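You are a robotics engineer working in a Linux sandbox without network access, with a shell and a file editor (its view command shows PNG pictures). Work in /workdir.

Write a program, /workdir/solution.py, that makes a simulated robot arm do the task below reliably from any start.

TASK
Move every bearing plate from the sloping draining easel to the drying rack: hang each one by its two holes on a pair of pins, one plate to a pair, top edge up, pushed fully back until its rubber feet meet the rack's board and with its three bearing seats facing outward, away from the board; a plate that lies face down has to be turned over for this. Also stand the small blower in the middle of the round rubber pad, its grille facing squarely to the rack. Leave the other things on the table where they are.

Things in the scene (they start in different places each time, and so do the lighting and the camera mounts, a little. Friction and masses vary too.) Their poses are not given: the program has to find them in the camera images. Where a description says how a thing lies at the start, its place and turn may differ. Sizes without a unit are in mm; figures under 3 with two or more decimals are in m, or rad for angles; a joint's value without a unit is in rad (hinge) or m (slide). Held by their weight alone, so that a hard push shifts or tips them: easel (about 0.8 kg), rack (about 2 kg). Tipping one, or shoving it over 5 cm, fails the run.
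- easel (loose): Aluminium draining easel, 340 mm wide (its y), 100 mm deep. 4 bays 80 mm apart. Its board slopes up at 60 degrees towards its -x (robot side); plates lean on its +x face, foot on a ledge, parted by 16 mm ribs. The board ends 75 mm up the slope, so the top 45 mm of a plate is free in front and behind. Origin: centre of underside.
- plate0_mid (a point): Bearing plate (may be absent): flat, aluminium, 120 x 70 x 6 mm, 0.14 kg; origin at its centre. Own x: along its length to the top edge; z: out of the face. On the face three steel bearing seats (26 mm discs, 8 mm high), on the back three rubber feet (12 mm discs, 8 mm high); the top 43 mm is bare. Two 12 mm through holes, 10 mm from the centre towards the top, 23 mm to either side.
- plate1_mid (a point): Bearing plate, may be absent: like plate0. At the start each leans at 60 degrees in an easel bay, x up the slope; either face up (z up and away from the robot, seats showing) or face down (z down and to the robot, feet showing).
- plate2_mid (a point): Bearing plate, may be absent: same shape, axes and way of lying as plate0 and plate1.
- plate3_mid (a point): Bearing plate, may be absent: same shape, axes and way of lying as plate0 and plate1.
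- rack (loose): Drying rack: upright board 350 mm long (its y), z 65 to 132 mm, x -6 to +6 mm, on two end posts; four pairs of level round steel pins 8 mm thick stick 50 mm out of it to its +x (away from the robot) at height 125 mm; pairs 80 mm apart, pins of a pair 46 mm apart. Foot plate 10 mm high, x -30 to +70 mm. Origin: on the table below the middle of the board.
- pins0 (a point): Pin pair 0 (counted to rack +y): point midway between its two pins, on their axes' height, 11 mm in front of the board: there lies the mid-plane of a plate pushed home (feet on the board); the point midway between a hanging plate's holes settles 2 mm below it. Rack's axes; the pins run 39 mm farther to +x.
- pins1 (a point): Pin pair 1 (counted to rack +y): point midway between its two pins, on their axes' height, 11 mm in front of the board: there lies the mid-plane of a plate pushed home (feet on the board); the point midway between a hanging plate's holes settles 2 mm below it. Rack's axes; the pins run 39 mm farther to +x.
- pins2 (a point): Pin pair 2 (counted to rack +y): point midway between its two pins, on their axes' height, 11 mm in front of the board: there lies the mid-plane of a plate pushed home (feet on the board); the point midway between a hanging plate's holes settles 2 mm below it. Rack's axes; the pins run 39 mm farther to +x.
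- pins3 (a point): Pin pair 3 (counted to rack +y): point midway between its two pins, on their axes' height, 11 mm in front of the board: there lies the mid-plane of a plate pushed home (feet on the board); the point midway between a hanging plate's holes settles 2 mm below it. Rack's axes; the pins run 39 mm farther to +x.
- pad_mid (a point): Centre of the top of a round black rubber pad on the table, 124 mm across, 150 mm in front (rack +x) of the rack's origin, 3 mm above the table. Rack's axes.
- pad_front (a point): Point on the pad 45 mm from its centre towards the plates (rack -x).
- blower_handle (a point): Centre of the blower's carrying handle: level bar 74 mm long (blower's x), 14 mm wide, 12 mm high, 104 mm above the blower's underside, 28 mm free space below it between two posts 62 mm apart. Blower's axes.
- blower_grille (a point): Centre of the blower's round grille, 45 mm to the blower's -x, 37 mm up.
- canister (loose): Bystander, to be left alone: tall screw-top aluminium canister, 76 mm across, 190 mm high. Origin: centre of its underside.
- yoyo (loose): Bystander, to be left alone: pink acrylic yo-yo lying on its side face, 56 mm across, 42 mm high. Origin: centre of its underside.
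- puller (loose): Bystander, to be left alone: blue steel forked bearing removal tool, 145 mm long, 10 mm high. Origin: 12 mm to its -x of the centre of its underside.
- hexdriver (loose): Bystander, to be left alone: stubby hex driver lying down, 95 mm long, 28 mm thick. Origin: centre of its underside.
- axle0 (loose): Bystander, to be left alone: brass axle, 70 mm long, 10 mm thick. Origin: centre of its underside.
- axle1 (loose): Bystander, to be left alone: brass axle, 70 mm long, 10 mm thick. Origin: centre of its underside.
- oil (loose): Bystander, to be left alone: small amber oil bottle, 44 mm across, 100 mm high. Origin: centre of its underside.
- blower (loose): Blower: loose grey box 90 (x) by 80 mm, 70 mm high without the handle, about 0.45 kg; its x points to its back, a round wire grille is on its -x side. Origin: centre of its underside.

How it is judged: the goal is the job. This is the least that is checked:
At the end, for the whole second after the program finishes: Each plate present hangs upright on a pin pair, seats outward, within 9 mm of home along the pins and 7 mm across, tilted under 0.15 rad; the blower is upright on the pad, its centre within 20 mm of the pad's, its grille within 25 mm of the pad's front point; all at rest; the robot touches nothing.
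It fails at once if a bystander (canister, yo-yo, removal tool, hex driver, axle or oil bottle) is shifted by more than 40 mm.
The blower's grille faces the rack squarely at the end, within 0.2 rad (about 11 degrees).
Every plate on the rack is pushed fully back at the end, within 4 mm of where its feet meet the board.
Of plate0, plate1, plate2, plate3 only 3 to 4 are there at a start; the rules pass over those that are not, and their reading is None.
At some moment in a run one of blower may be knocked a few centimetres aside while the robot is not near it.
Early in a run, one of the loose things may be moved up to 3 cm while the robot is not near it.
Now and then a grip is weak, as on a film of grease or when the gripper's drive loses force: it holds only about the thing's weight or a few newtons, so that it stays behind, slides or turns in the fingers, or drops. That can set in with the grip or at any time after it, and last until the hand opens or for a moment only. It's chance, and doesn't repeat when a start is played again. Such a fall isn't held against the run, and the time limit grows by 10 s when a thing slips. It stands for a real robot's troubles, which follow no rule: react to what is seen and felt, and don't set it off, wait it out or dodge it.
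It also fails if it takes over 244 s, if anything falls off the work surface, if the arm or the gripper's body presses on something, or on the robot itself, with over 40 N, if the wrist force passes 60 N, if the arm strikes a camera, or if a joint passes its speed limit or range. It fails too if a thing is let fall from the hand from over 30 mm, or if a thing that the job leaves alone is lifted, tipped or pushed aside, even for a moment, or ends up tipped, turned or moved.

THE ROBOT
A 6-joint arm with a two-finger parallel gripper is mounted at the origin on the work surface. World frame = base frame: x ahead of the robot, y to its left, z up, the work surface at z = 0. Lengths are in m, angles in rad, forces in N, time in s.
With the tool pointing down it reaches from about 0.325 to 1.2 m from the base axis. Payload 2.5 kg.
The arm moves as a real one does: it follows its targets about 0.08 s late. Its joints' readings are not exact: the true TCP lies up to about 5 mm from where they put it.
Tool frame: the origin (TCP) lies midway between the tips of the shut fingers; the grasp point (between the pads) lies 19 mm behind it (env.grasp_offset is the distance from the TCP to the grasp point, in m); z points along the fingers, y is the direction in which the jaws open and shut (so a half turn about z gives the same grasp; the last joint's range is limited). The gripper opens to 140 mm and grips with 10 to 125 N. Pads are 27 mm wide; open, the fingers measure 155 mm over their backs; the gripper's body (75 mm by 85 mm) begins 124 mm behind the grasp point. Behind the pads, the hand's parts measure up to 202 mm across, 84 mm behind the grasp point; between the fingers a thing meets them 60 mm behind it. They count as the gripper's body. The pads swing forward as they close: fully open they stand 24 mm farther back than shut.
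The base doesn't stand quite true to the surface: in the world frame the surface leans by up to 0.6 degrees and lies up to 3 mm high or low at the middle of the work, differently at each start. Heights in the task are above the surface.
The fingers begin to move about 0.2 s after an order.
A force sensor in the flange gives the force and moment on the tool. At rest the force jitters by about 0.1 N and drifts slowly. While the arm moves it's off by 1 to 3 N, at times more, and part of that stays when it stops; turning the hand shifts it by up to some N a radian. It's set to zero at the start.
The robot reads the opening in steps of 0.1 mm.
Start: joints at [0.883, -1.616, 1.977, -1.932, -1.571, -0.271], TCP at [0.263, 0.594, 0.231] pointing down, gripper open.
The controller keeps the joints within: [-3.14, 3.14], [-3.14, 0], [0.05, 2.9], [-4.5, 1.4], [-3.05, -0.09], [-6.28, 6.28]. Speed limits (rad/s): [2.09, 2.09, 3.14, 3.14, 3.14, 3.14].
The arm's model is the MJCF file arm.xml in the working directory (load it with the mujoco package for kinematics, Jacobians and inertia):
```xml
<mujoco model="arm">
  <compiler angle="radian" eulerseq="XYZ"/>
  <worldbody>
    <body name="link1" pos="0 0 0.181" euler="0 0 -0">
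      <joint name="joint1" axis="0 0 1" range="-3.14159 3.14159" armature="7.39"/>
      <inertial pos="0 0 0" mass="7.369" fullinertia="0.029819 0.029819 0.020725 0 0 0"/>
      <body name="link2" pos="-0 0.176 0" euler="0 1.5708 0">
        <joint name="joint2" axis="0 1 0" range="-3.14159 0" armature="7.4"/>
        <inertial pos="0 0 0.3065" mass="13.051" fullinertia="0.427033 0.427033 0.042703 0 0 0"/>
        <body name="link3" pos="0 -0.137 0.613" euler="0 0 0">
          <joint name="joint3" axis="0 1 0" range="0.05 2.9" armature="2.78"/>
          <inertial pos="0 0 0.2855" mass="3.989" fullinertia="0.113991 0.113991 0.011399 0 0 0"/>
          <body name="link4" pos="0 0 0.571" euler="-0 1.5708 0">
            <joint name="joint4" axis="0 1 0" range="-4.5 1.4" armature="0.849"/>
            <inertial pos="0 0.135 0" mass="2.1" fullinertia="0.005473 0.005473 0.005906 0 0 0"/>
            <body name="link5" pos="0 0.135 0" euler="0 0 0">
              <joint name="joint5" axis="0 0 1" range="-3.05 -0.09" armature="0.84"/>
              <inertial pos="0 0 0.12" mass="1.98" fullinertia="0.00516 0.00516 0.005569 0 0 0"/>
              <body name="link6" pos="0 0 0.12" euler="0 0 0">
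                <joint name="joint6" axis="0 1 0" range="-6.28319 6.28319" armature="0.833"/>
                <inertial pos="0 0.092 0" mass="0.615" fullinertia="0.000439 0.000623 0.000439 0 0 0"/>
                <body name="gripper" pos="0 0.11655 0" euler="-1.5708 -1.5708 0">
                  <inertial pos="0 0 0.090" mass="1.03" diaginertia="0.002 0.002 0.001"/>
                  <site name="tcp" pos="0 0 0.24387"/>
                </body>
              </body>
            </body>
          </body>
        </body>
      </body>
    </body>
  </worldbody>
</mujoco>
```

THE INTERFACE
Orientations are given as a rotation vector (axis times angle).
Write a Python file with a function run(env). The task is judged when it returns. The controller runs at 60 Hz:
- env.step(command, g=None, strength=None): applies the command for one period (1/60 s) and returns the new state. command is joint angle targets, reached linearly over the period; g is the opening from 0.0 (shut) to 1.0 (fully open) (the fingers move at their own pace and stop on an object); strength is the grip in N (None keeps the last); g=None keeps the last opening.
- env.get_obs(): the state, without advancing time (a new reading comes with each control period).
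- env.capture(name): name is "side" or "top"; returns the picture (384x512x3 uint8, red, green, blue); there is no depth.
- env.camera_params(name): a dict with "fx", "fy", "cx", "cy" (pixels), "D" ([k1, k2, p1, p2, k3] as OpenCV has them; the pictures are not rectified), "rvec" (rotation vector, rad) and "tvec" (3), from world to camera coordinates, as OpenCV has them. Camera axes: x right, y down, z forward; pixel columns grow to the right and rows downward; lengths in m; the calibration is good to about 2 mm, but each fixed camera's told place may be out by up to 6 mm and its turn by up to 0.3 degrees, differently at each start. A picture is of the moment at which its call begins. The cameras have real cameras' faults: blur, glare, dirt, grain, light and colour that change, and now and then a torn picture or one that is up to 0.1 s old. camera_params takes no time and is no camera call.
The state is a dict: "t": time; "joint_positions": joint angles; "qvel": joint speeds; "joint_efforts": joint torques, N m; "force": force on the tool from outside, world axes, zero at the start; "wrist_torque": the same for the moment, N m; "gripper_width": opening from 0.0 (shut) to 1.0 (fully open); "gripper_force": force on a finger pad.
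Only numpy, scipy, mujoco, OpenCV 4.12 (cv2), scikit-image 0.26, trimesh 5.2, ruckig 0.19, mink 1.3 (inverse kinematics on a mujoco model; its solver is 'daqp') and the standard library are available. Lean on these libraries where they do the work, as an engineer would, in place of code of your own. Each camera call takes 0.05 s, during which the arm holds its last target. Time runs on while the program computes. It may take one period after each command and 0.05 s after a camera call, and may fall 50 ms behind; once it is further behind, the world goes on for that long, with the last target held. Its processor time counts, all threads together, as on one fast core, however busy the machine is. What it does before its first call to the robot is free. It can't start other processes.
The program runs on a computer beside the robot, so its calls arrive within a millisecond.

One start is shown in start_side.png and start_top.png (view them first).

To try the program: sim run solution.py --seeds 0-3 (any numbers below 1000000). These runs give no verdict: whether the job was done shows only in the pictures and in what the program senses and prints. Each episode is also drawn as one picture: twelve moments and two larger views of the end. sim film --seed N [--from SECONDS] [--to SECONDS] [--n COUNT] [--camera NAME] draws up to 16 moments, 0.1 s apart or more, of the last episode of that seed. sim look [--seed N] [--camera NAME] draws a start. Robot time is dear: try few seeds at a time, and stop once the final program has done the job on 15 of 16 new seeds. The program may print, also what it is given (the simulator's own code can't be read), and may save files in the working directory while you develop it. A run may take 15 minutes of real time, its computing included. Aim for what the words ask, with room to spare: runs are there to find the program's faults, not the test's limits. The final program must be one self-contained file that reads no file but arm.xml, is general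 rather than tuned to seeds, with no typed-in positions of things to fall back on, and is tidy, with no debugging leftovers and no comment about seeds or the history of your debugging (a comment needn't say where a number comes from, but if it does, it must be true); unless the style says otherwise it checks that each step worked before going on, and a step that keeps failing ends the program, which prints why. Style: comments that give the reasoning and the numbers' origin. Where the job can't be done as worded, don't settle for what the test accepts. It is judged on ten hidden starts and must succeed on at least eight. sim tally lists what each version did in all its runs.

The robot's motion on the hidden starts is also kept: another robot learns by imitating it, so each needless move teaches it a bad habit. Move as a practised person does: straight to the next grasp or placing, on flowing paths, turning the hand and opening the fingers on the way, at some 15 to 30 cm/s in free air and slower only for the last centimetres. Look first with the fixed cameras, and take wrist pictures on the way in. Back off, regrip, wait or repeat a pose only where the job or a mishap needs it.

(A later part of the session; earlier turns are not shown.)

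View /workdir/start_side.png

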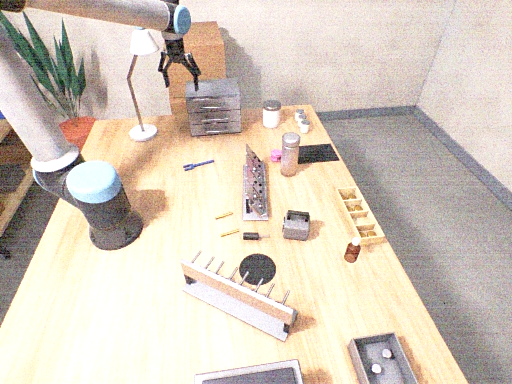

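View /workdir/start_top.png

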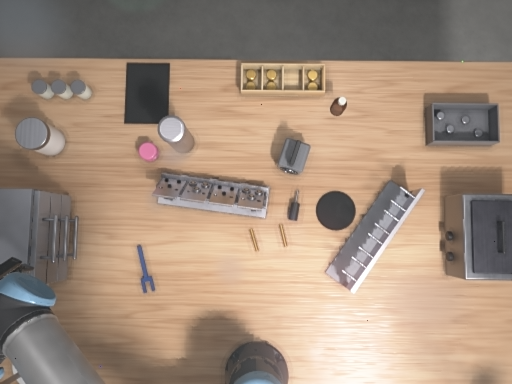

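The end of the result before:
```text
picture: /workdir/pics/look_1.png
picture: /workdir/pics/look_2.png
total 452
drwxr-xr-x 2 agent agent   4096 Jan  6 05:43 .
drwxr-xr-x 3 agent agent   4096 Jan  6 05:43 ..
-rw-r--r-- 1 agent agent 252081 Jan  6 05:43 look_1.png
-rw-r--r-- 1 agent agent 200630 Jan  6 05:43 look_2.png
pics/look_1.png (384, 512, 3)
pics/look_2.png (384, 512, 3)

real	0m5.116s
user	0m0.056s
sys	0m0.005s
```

```bash
cd /workdir; mkdir -p dev data; cat > dev/probe.py <<'E'
import numpy as np, pickle, time, os
def run(env):
    d={'par':{n:env.camera_params(n) for n in('top','side')},'obs':env.get_obs(),'top':[],'side':[]}
    for i in range(4):
        for n in('top','side'): d[n].append(env.capture(n))
    print(d['par'],d['obs'],env.grasp_offset,[a for a in dir(env) if a[0]!='_'], os.getcwd())
    pickle.dump(d,open(f'data/p_{time.time_ns()}.pkl','wb'))
E
time sim run dev/probe.py --seeds 0-3; ls data pics
```

```text
seed 0: ran (1.7 s)
  peaks (forces smoothed over 0.04 s; joint_speed as a share of its limit): {'wrist_N': 0.03, 'joint_speed': 0.0}
  printed:
    {'top': {'fx': 430.07200000000006, 'fy': 430.07200000000006, 'cx': 255.5, 'cy': 191.5, 'D': array([0., 0., 0., 0., 0.]), 'rvec': array([ 2.16075848, -2.1771013 ,  0.10374615]), 'tvec': array([-0.00240189,  0.54785217,  1.2932098 ])}, 'side': {'fx': 312.088, 'fy': 311.704, 'cx': 254.596, 'cy': 193.084, 'D': array([-5.351e-02,  6.217e-02,  3.000e-05,  8.800e-04, -2.040e-02]), 'rvec': array([ 2.2990851 , -0.18062404,  0.08701775]), 'tvec': array([-0.53614335,  0.1262562 ,  1.14332343])}} {'t': 0.0, 'joint_positions': array([ 0.88299482, -1.61630274,  1.97741   , -1.93189801, -1.5707994 ,
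           -0.27101381]), 'qvel': array([ 0.0004296 , -0.00046115, -0.00096559, -0.00056919, -0.00113297,
            0.00017   ]), 'joint_efforts': array([ 3.29769945e-03, -4.03998687e+01, -4.46721406e+01, -4.29621722e+00,
           -9.23047622e-03,  9.93469244e-03]), 'force': array([0., 0., 0.]), 'wrist_torque': array([-8.70385650e-05, -1.22466042e-03,  7.40809822e-04]), 'gripper_force': 0.0, 'gripper_width': 1.0003285714285715} 0.0188 ['IKError', 'camera_params', 'capture', 'get_obs', 'grasp_offset', 'step'] /workdir
seed 1: ran (1.7 s)
  peaks (forces smoothed over 0.04 s; joint_speed as a share of its limit): {'wrist_N': 0.04, 'joint_speed': 0.0}
  printed:
    {'top': {'fx': 430.07200000000006, 'fy': 430.07200000000006, 'cx': 255.5, 'cy': 191.5, 'D': array([0., 0., 0., 0., 0.]), 'rvec': array([ 2.14751693, -2.19142573,  0.10645761]), 'tvec': array([0.01988082, 0.54369604, 1.31279481])}, 'side': {'fx': 312.088, 'fy': 311.704, 'cx': 254.596, 'cy': 193.084, 'D': array([-5.351e-02,  6.217e-02,  3.000e-05,  8.800e-04, -2.040e-02]), 'rvec': array([ 2.31373407, -0.22671575,  0.05832016]), 'tvec': array([-0.52733987,  0.1526374 ,  1.14588716])}} {'t': 0.0, 'joint_positions': array([ 0.88300114, -1.61629682,  1.97740107, -1.93190452, -1.57079756,
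           -0.27099693]), 'qvel': array([-1.64724354e-04,  2.02827845e-04, -9.51863251e-04,  3.28366162e-06,
            1.23615965e-03,  7.66620039e-04]), 'joint_efforts': array([-4.25509649e-01, -3.96396347e+01, -4.48312674e+01, -4.31539757e+00,
            1.25650529e-02,  2.30719131e-02]), 'force': array([0., 0., 0.]), 'wrist_torque': array([0.01419451, 0.00946246, 0.00534865]), 'gripper_force': 0.0, 'gripper_width': 1.0003285714285715} 0.0188 ['IKError', 'camera_params', 'capture', 'get_obs', 'grasp_offset', 'step'] /workdir
seed 2: ran (1.7 s)
  peaks (forces smoothed over 0.04 s; joint_speed as a share of its limit): {'wrist_N': 0.06, 'joint_speed': 0.0}
  printed:
    {'top': {'fx': 430.07200000000006, 'fy': 430.07200000000006, 'cx': 255.5, 'cy': 191.5, 'D': array([0., 0., 0., 0., 0.]), 'rvec': array([ 2.1915142 , -2.15792879,  0.13303526]), 'tvec': array([-0.01457276,  0.55022003,  1.31331348])}, 'side': {'fx': 312.088, 'fy': 311.704, 'cx': 254.596, 'cy': 193.084, 'D': array([-5.351e-02,  6.217e-02,  3.000e-05,  8.800e-04, -2.040e-02]), 'rvec': array([ 2.33169247, -0.20157829,  0.10111582]), 'tvec': array([-0.54712423,  0.12562082,  1.14814458])}} {'t': 0.0, 'joint_positions': array([ 0.88300984, -1.61629662,  1.97740522, -1.9318987 , -1.57080455,
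           -0.27099167]), 'qvel': array([-0.00040958, -0.00052508,  0.00084097,  0.00063501,  0.00040341,
           -0.0007521 ]), 'joint_efforts': array([ 1.09599591e-01, -4.06356525e+01, -4.46331535e+01, -4.29166488e+00,
           -5.33064165e-03, -1.79113201e-02]), 'force': array([0., 0., 0.]), 'wrist_torque': array([-0.0002179 ,  0.00206215,  0.00155506]), 'gripper_force': 0.0, 'gripper_width': 1.0003285714285715} 0.0188 ['IKError', 'camera_params', 'capture', 'get_obs', 'grasp_offset', 'step'] /workdir
seed 3: ran (1.7 s)
  peaks (forces smoothed over 0.04 s; joint_speed as a share of its limit): {'wrist_N': 0.03, 'joint_speed': 0.0}
  printed:
    {'top': {'fx': 430.07200000000006, 'fy': 430.07200000000006, 'cx': 255.5, 'cy': 191.5, 'D': array([0., 0., 0., 0., 0.]), 'rvec': array([ 2.19710677, -2.14707609,  0.08168326]), 'tvec': array([0.00745715, 0.52605661, 1.32180458])}, 'side': {'fx': 312.088, 'fy': 311.704, 'cx': 254.596, 'cy': 193.084, 'D': array([-5.351e-02,  6.217e-02,  3.000e-05,  8.800e-04, -2.040e-02]), 'rvec': array([ 2.31019087, -0.18971703,  0.10766613]), 'tvec': array([-0.52367552,  0.12487634,  1.11743747])}} {'t': 0.0, 'joint_positions': array([ 0.88300343, -1.6162978 ,  1.97739874, -1.93189949, -1.57078903,
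           -0.27100016]), 'qvel': array([-5.23809810e-04,  5.74476671e-04,  9.23973321e-05,  7.97375637e-04,
           -3.28199993e-04, -4.79670627e-04]), 'joint_efforts': array([ 5.11926931e-01, -4.08360965e+01, -4.46016822e+01, -4.25872613e+00,
            2.71906179e-02, -3.60391781e-03]), 'force': array([0., 0., 0.]), 'wrist_torque': array([-0.01117455,  0.00175024,  0.00851864]), 'gripper_force': 0.0, 'gripper_width': 1.0003285714285715} 0.0188 ['IKError', 'camera_params', 'capture', 'get_obs', 'grasp_offset', 'step'] /workdir
4 run
data:
p_1799214242735420668.pkl
p_1799214244350398316.pkl
p_1799214244422336351.pkl
p_1799214244474489578.pkl

pics:
look_1.png
look_2.png

real	0m12.064s
user	0m0.031s
sys	0m0.026s
```

```bash
cd /workdir; rm data/*; cat > dev/probe.py <<'E'
import numpy as np, pickle, time, os
def run(env):
    d={'par':{n:env.camera_params(n) for n in('top','side')},'obs':env.get_obs(),'top':[],'side':[]}
    for i in range(4):
        for n in('top','side'): d[n].append(env.capture(n))
    k=time.time_ns()
    print('FILE',k)
    pickle.dump(d,open(f'data/p_{k}.pkl','wb'))
E
cat > dev/rename.py <<'E'
import sys,re,os,glob
s=None
for l in sys.stdin:
    print(l,end='')
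    m=re.match(r'seed (\d+)',l)
    if m: s=int(m[1])
    m=re.search(r'FILE (\d+)',l)
    if m:
        for f in glob.glob(f'data/*_{m[1]}.pkl'): os.rename(f,f.replace(m[1],str(s)))
E
sim run dev/probe.py --seeds 0-23 | python dev/rename.py | tail -3; ls data
python -c "
import pickle,cv2,numpy as np
for n in ('top','side'):
  for b in range(2):
    ims=[pickle.load(open(f'data/p_{s}.pkl','rb'))[n][0][...,::-1] for s in range(12*b,12*b+12)]
    cv2.imwrite(f'/tmp/{n}{b}.png',np.vstack([np.hstack(ims[i*4:i*4+4]) for i in range(3)]))
"
```

View /tmp/top0.png

View /tmp/side0.png

View /tmp/top1.png

View /tmp/side1.png

```text
  printed:
    FILE 1799214321292027951
24 run
p_0.pkl
p_1.pkl
p_10.pkl
p_11.pkl
p_12.pkl
p_13.pkl
p_14.pkl
p_15.pkl
p_16.pkl
p_17.pkl
p_18.pkl
p_19.pkl
p_2.pkl
p_20.pkl
p_21.pkl
p_22.pkl
p_23.pkl
p_3.pkl
p_4.pkl
p_5.pkl
p_6.pkl
p_7.pkl
p_8.pkl
p_9.pkl
```

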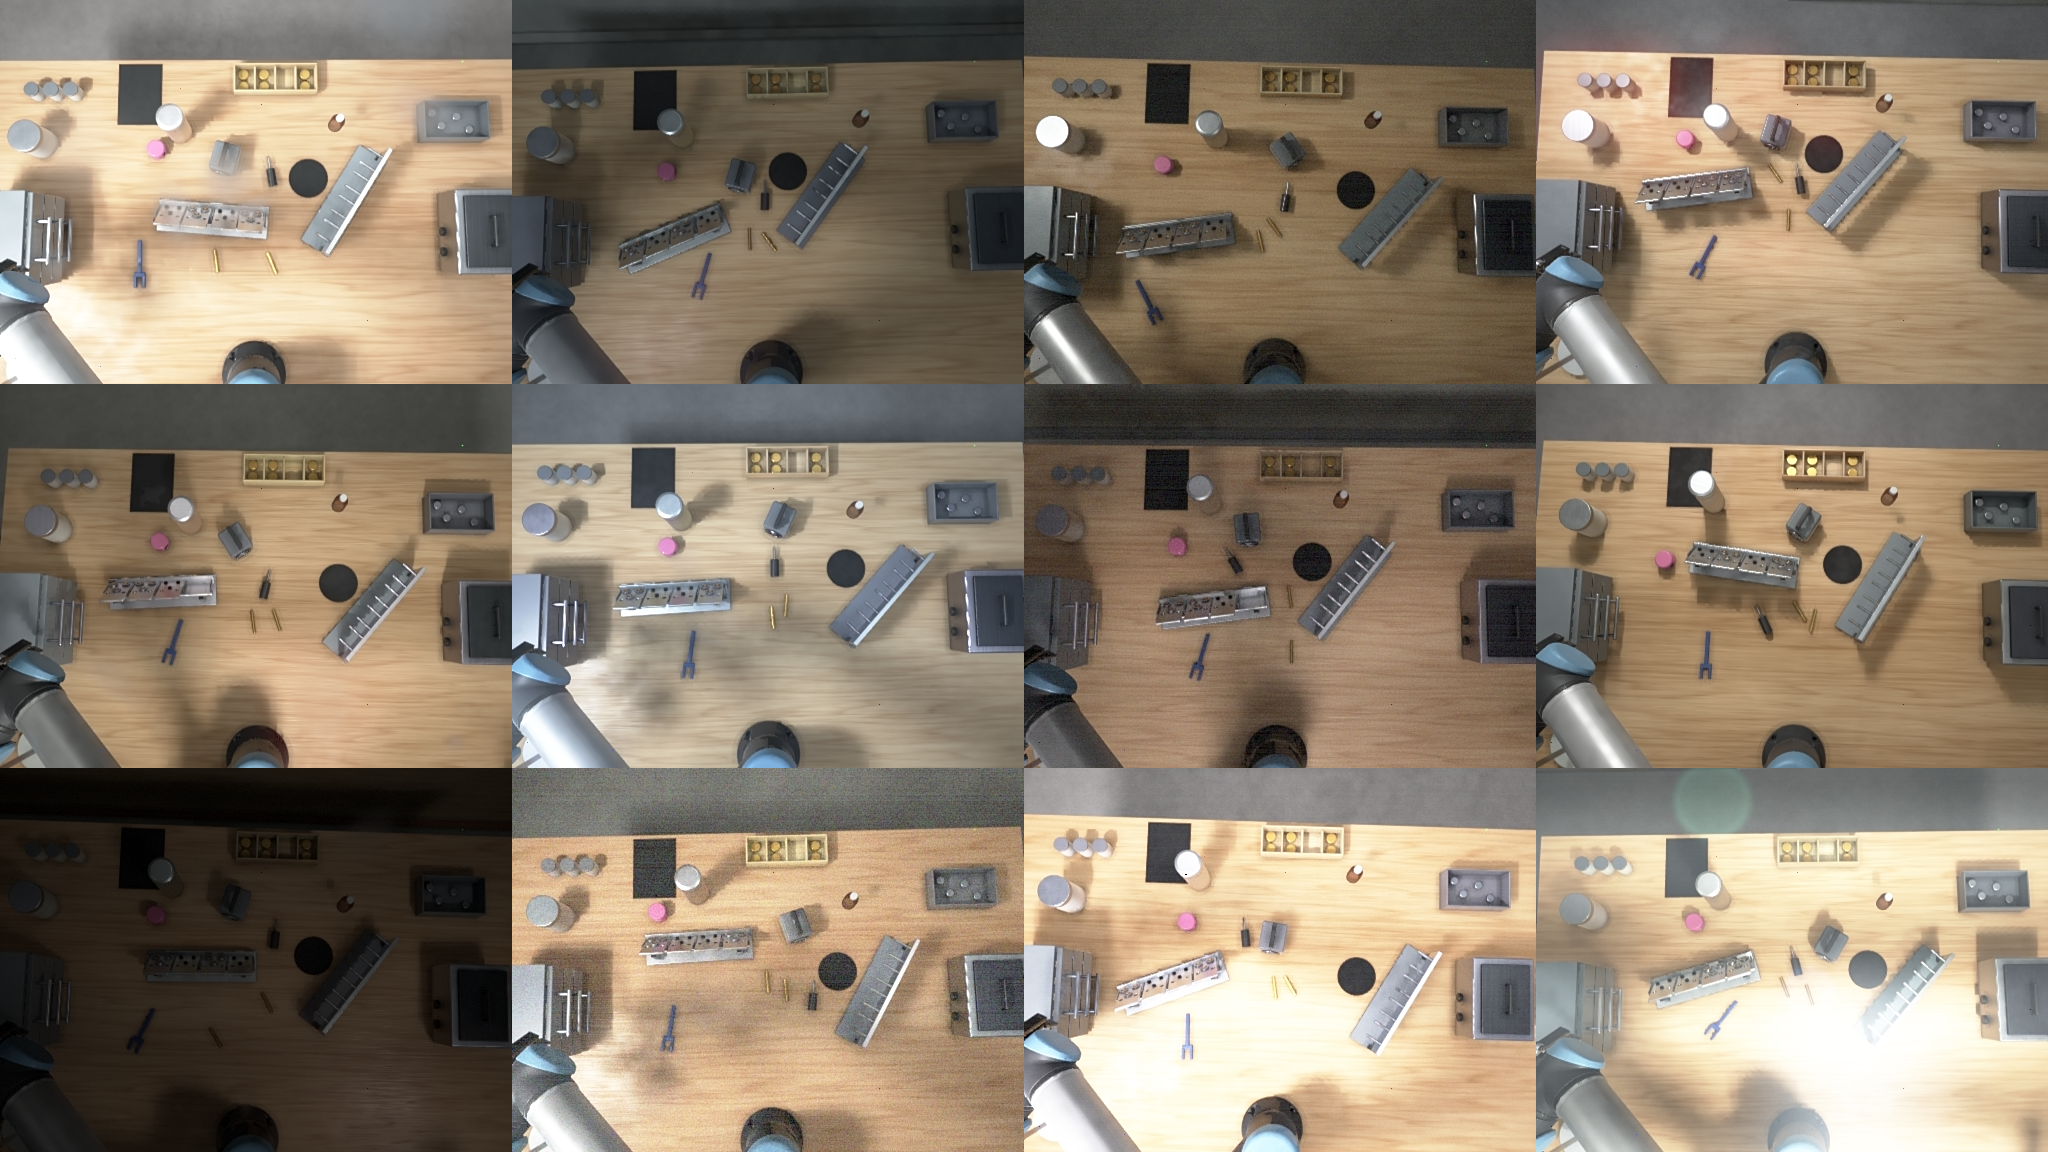

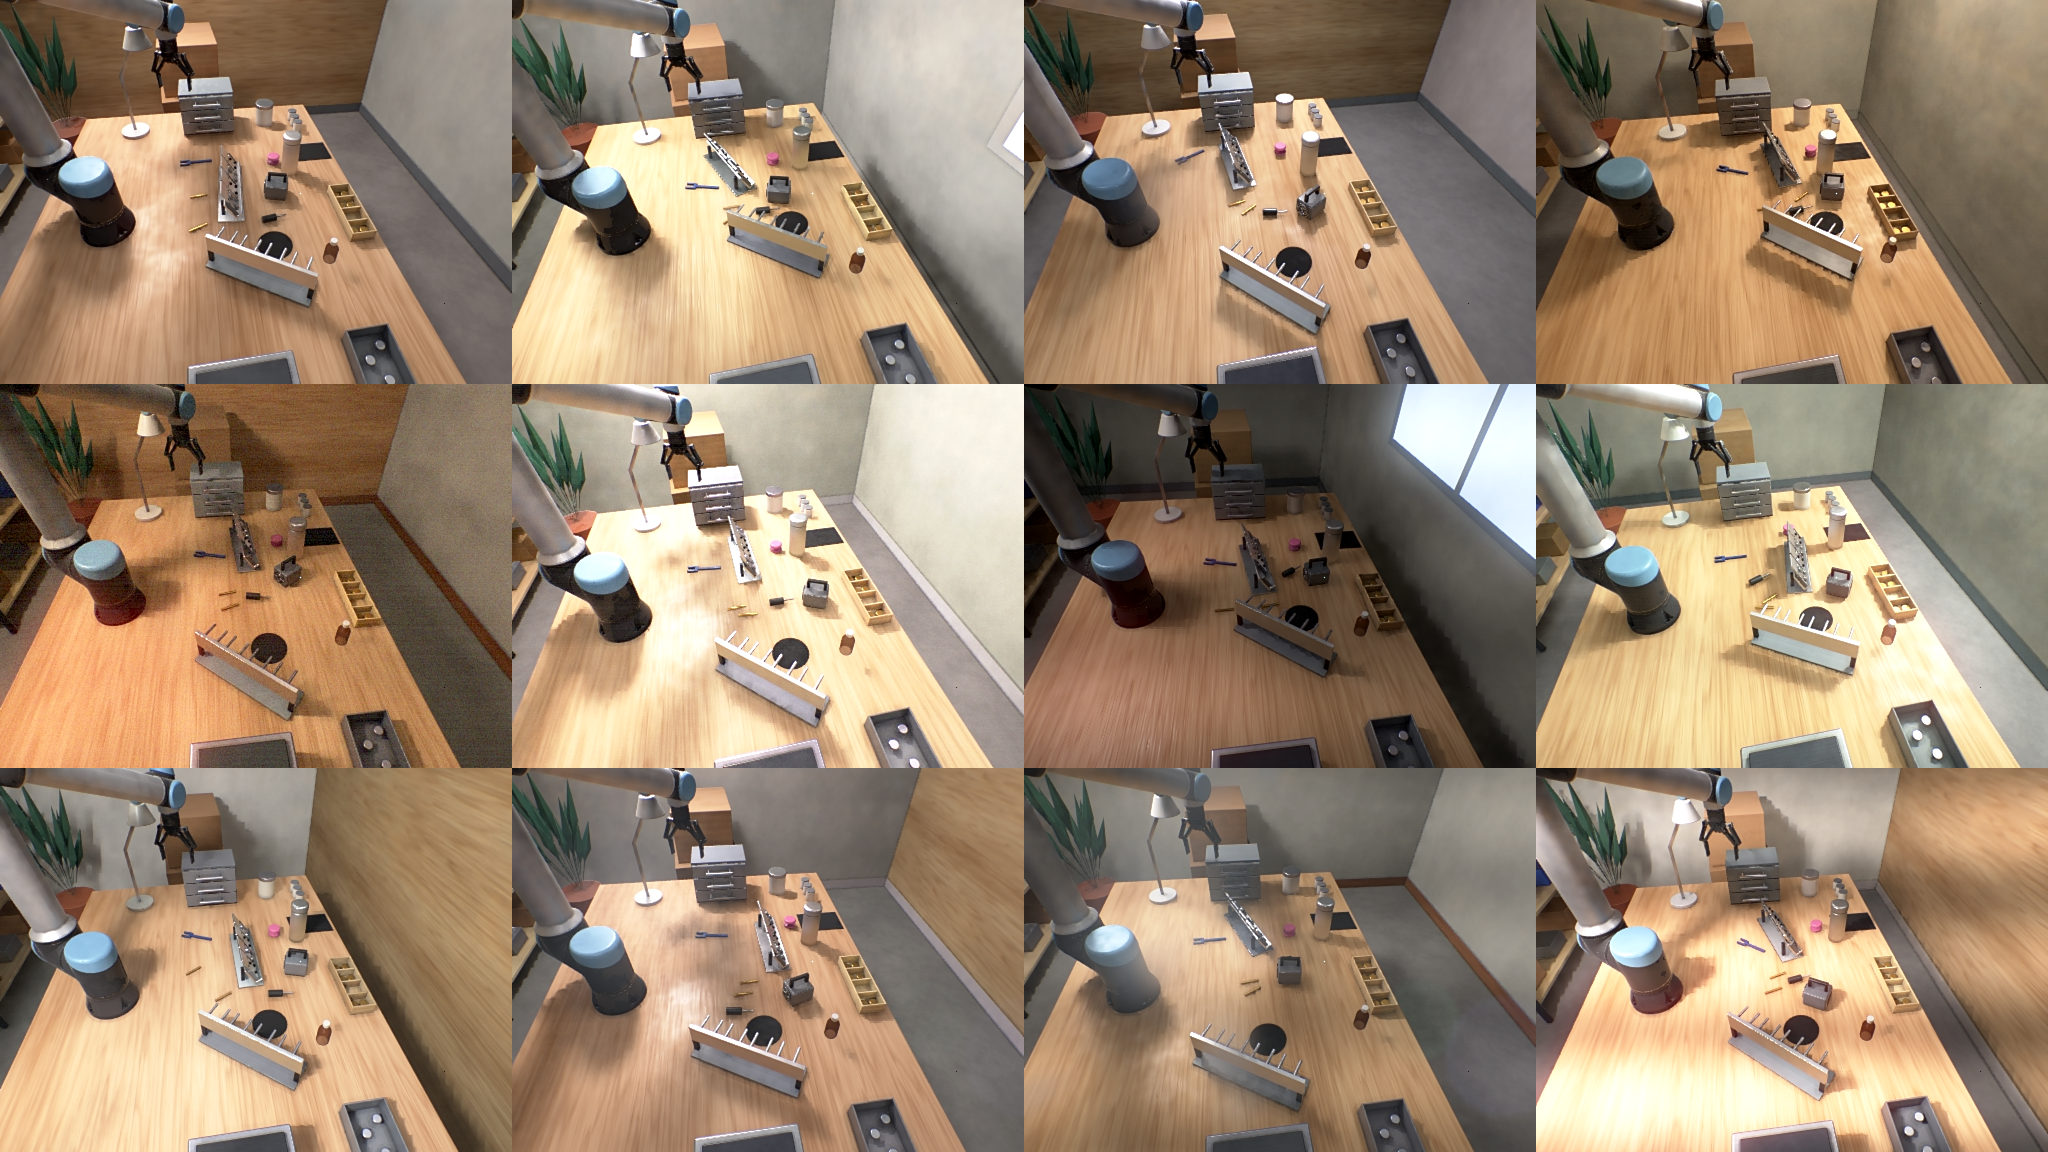

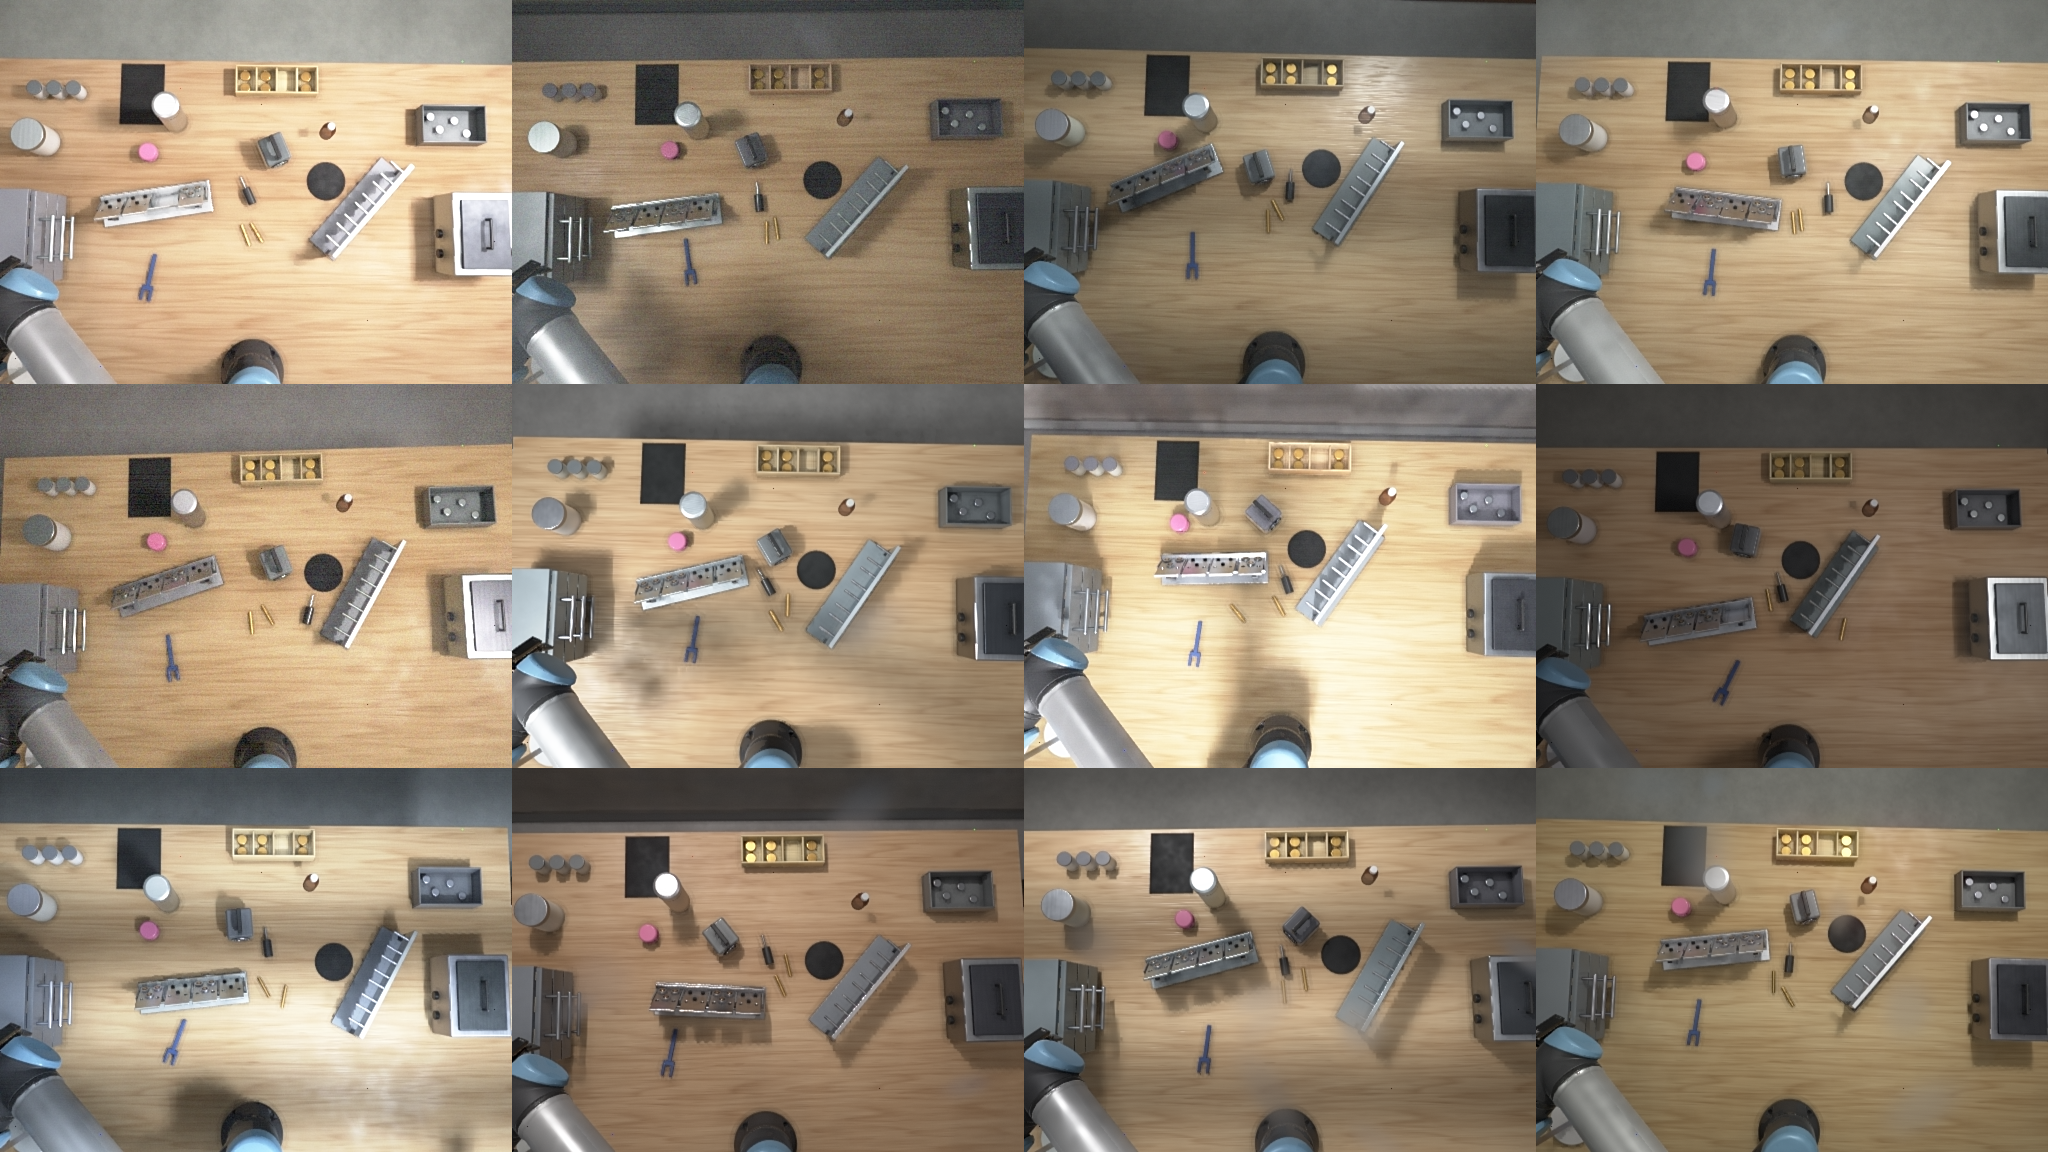

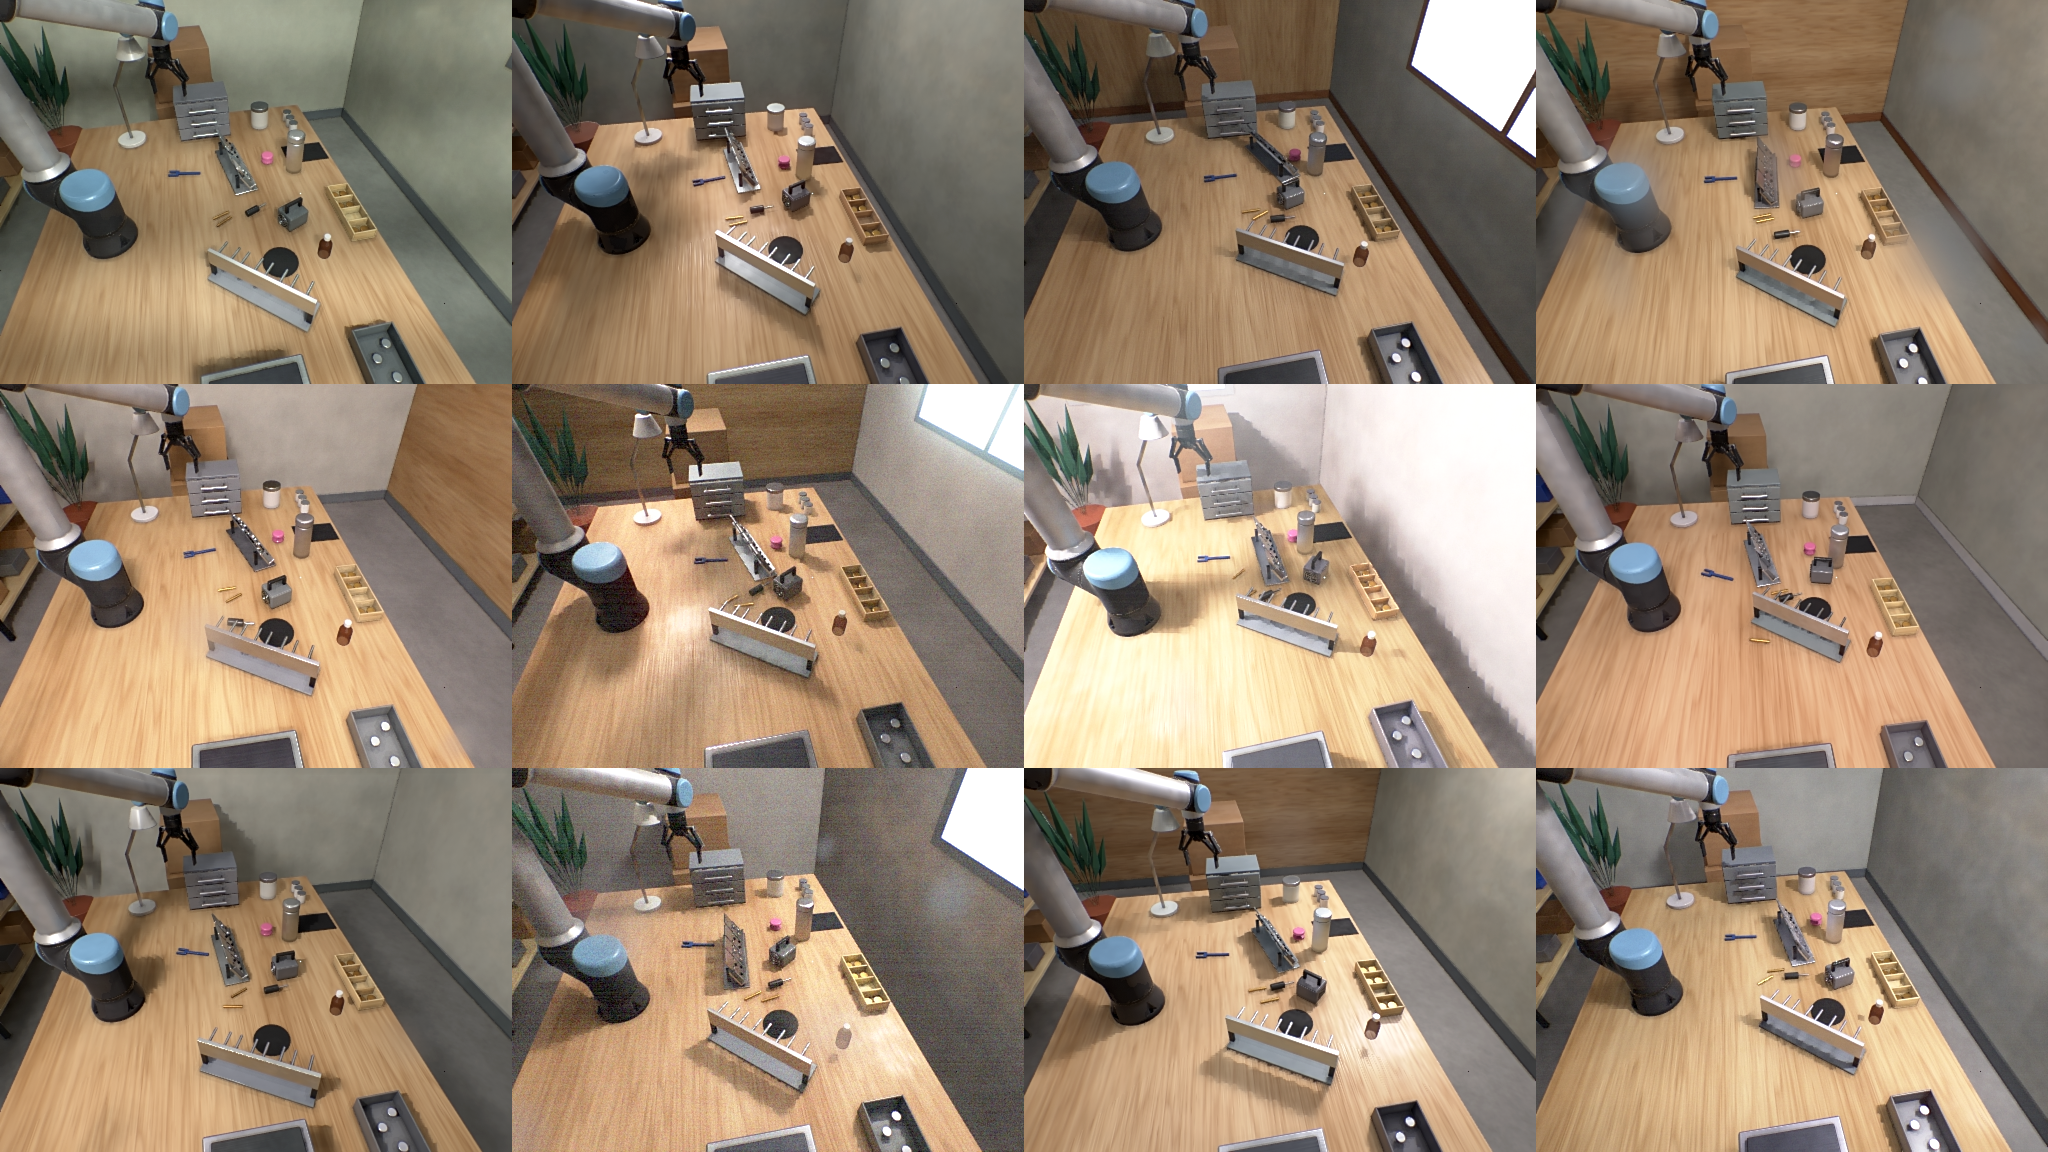

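```bash
cd /workdir; cat > dev/common.py <<'E'
import pickle,cv2,numpy as np
def load(s): return pickle.load(open(f'/workdir/data/p_{s}.pkl','rb'))
def mean(d,n): return np.mean(d[n],0)
def zoom(im,x0,y0,x1,y1,k=8): return cv2.resize(np.ascontiguousarray(im[y0:y1,x0:x1,::-1]).astype(np.float32),None,fx=k,fy=k,interpolation=cv2.INTER_LANCZOS4).clip(0,255).astype(np.uint8)
E
cd dev; python -c "
from common import *
d=load(12)
for n in('top','side'):
  R=cv2.Rodrigues(d['par'][n]['rvec'])[0]; print(n,-R.T@d['par'][n]['tvec'])
a=zoom(mean(d,'top'),85,120,300,240,7)
b=zoom(mean(load(15),'top'),120,130,335,250,7)
cv2.imwrite('/tmp/a.png',np.vstack([a,b]))
a=zoom(mean(d,'side'),195,120,335,335,6);b=zoom(mean(load(15),'side'),185,120,325,335,6)
cv2.imwrite('/tmp/b.png',np.hstack([a,b]))
for s in range(24):
  d=load(s); print(s,[[round(float(np.abs(d[n][i].astype(float)-d[n][0]).mean()),1) for i in (1,2,3)] for n in('top','side')])
"
```

View /tmp/a.png

View /tmp/b.png

```text
top [0.41018311 0.02052008 1.35309548]
side [ 0.38119074 -0.8111364   0.90066578]
0 [[59.5, 21.5, 21.5], [10.5, 11.9, 11.9]]
1 [[7.4, 0.6, 6.6], [7.2, 4.8, 7.3]]
2 [[3.7, 23.9, 4.6], [6.9, 5.4, 2.7]]
3 [[7.2, 7.3, 3.3], [1.1, 1.1, 1.1]]
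4 [[3.8, 15.7, 17.5], [7.8, 14.2, 7.2]]
5 [[9.3, 9.3, 36.7], [1.8, 5.5, 11.3]]
6 [[9.0, 5.6, 14.5], [4.5, 7.3, 7.6]]
7 [[16.5, 16.3, 16.4], [2.5, 5.5, 4.4]]
8 [[2.1, 6.5, 3.4], [5.2, 0.7, 0.7]]
9 [[43.8, 67.3, 43.3], [1.1, 1.9, 8.2]]
10 [[40.3, 40.2, 40.2], [8.1, 12.4, 12.8]]
11 [[14.5, 25.9, 27.8], [19.2, 31.1, 33.2]]
12 [[13.1, 47.2, 13.2], [9.8, 16.8, 17.9]]
13 [[11.6, 4.4, 4.4], [0.3, 0.4, 2.9]]
14 [[11.0, 33.2, 18.2], [1.6, 3.5, 5.9]]
15 [[36.8, 2.9, 2.0], [2.2, 3.7, 3.8]]
16 [[34.9, 35.9, 4.9], [1.4, 1.4, 3.9]]
17 [[20.7, 6.4, 7.8], [6.1, 6.5, 6.5]]
18 [[21.7, 9.8, 1.2], [1.3, 1.4, 1.3]]
19 [[14.9, 30.7, 14.9], [0.3, 0.3, 0.3]]
20 [[27.9, 41.8, 35.2], [0.3, 0.3, 1.2]]
21 [[6.7, 8.7, 9.4], [7.5, 7.5, 7.5]]
22 [[12.8, 20.6, 22.9], [0.9, 2.4, 1.5]]
23 [[0.5, 0.5, 0.5], [5.5, 7.2, 3.3]]
```

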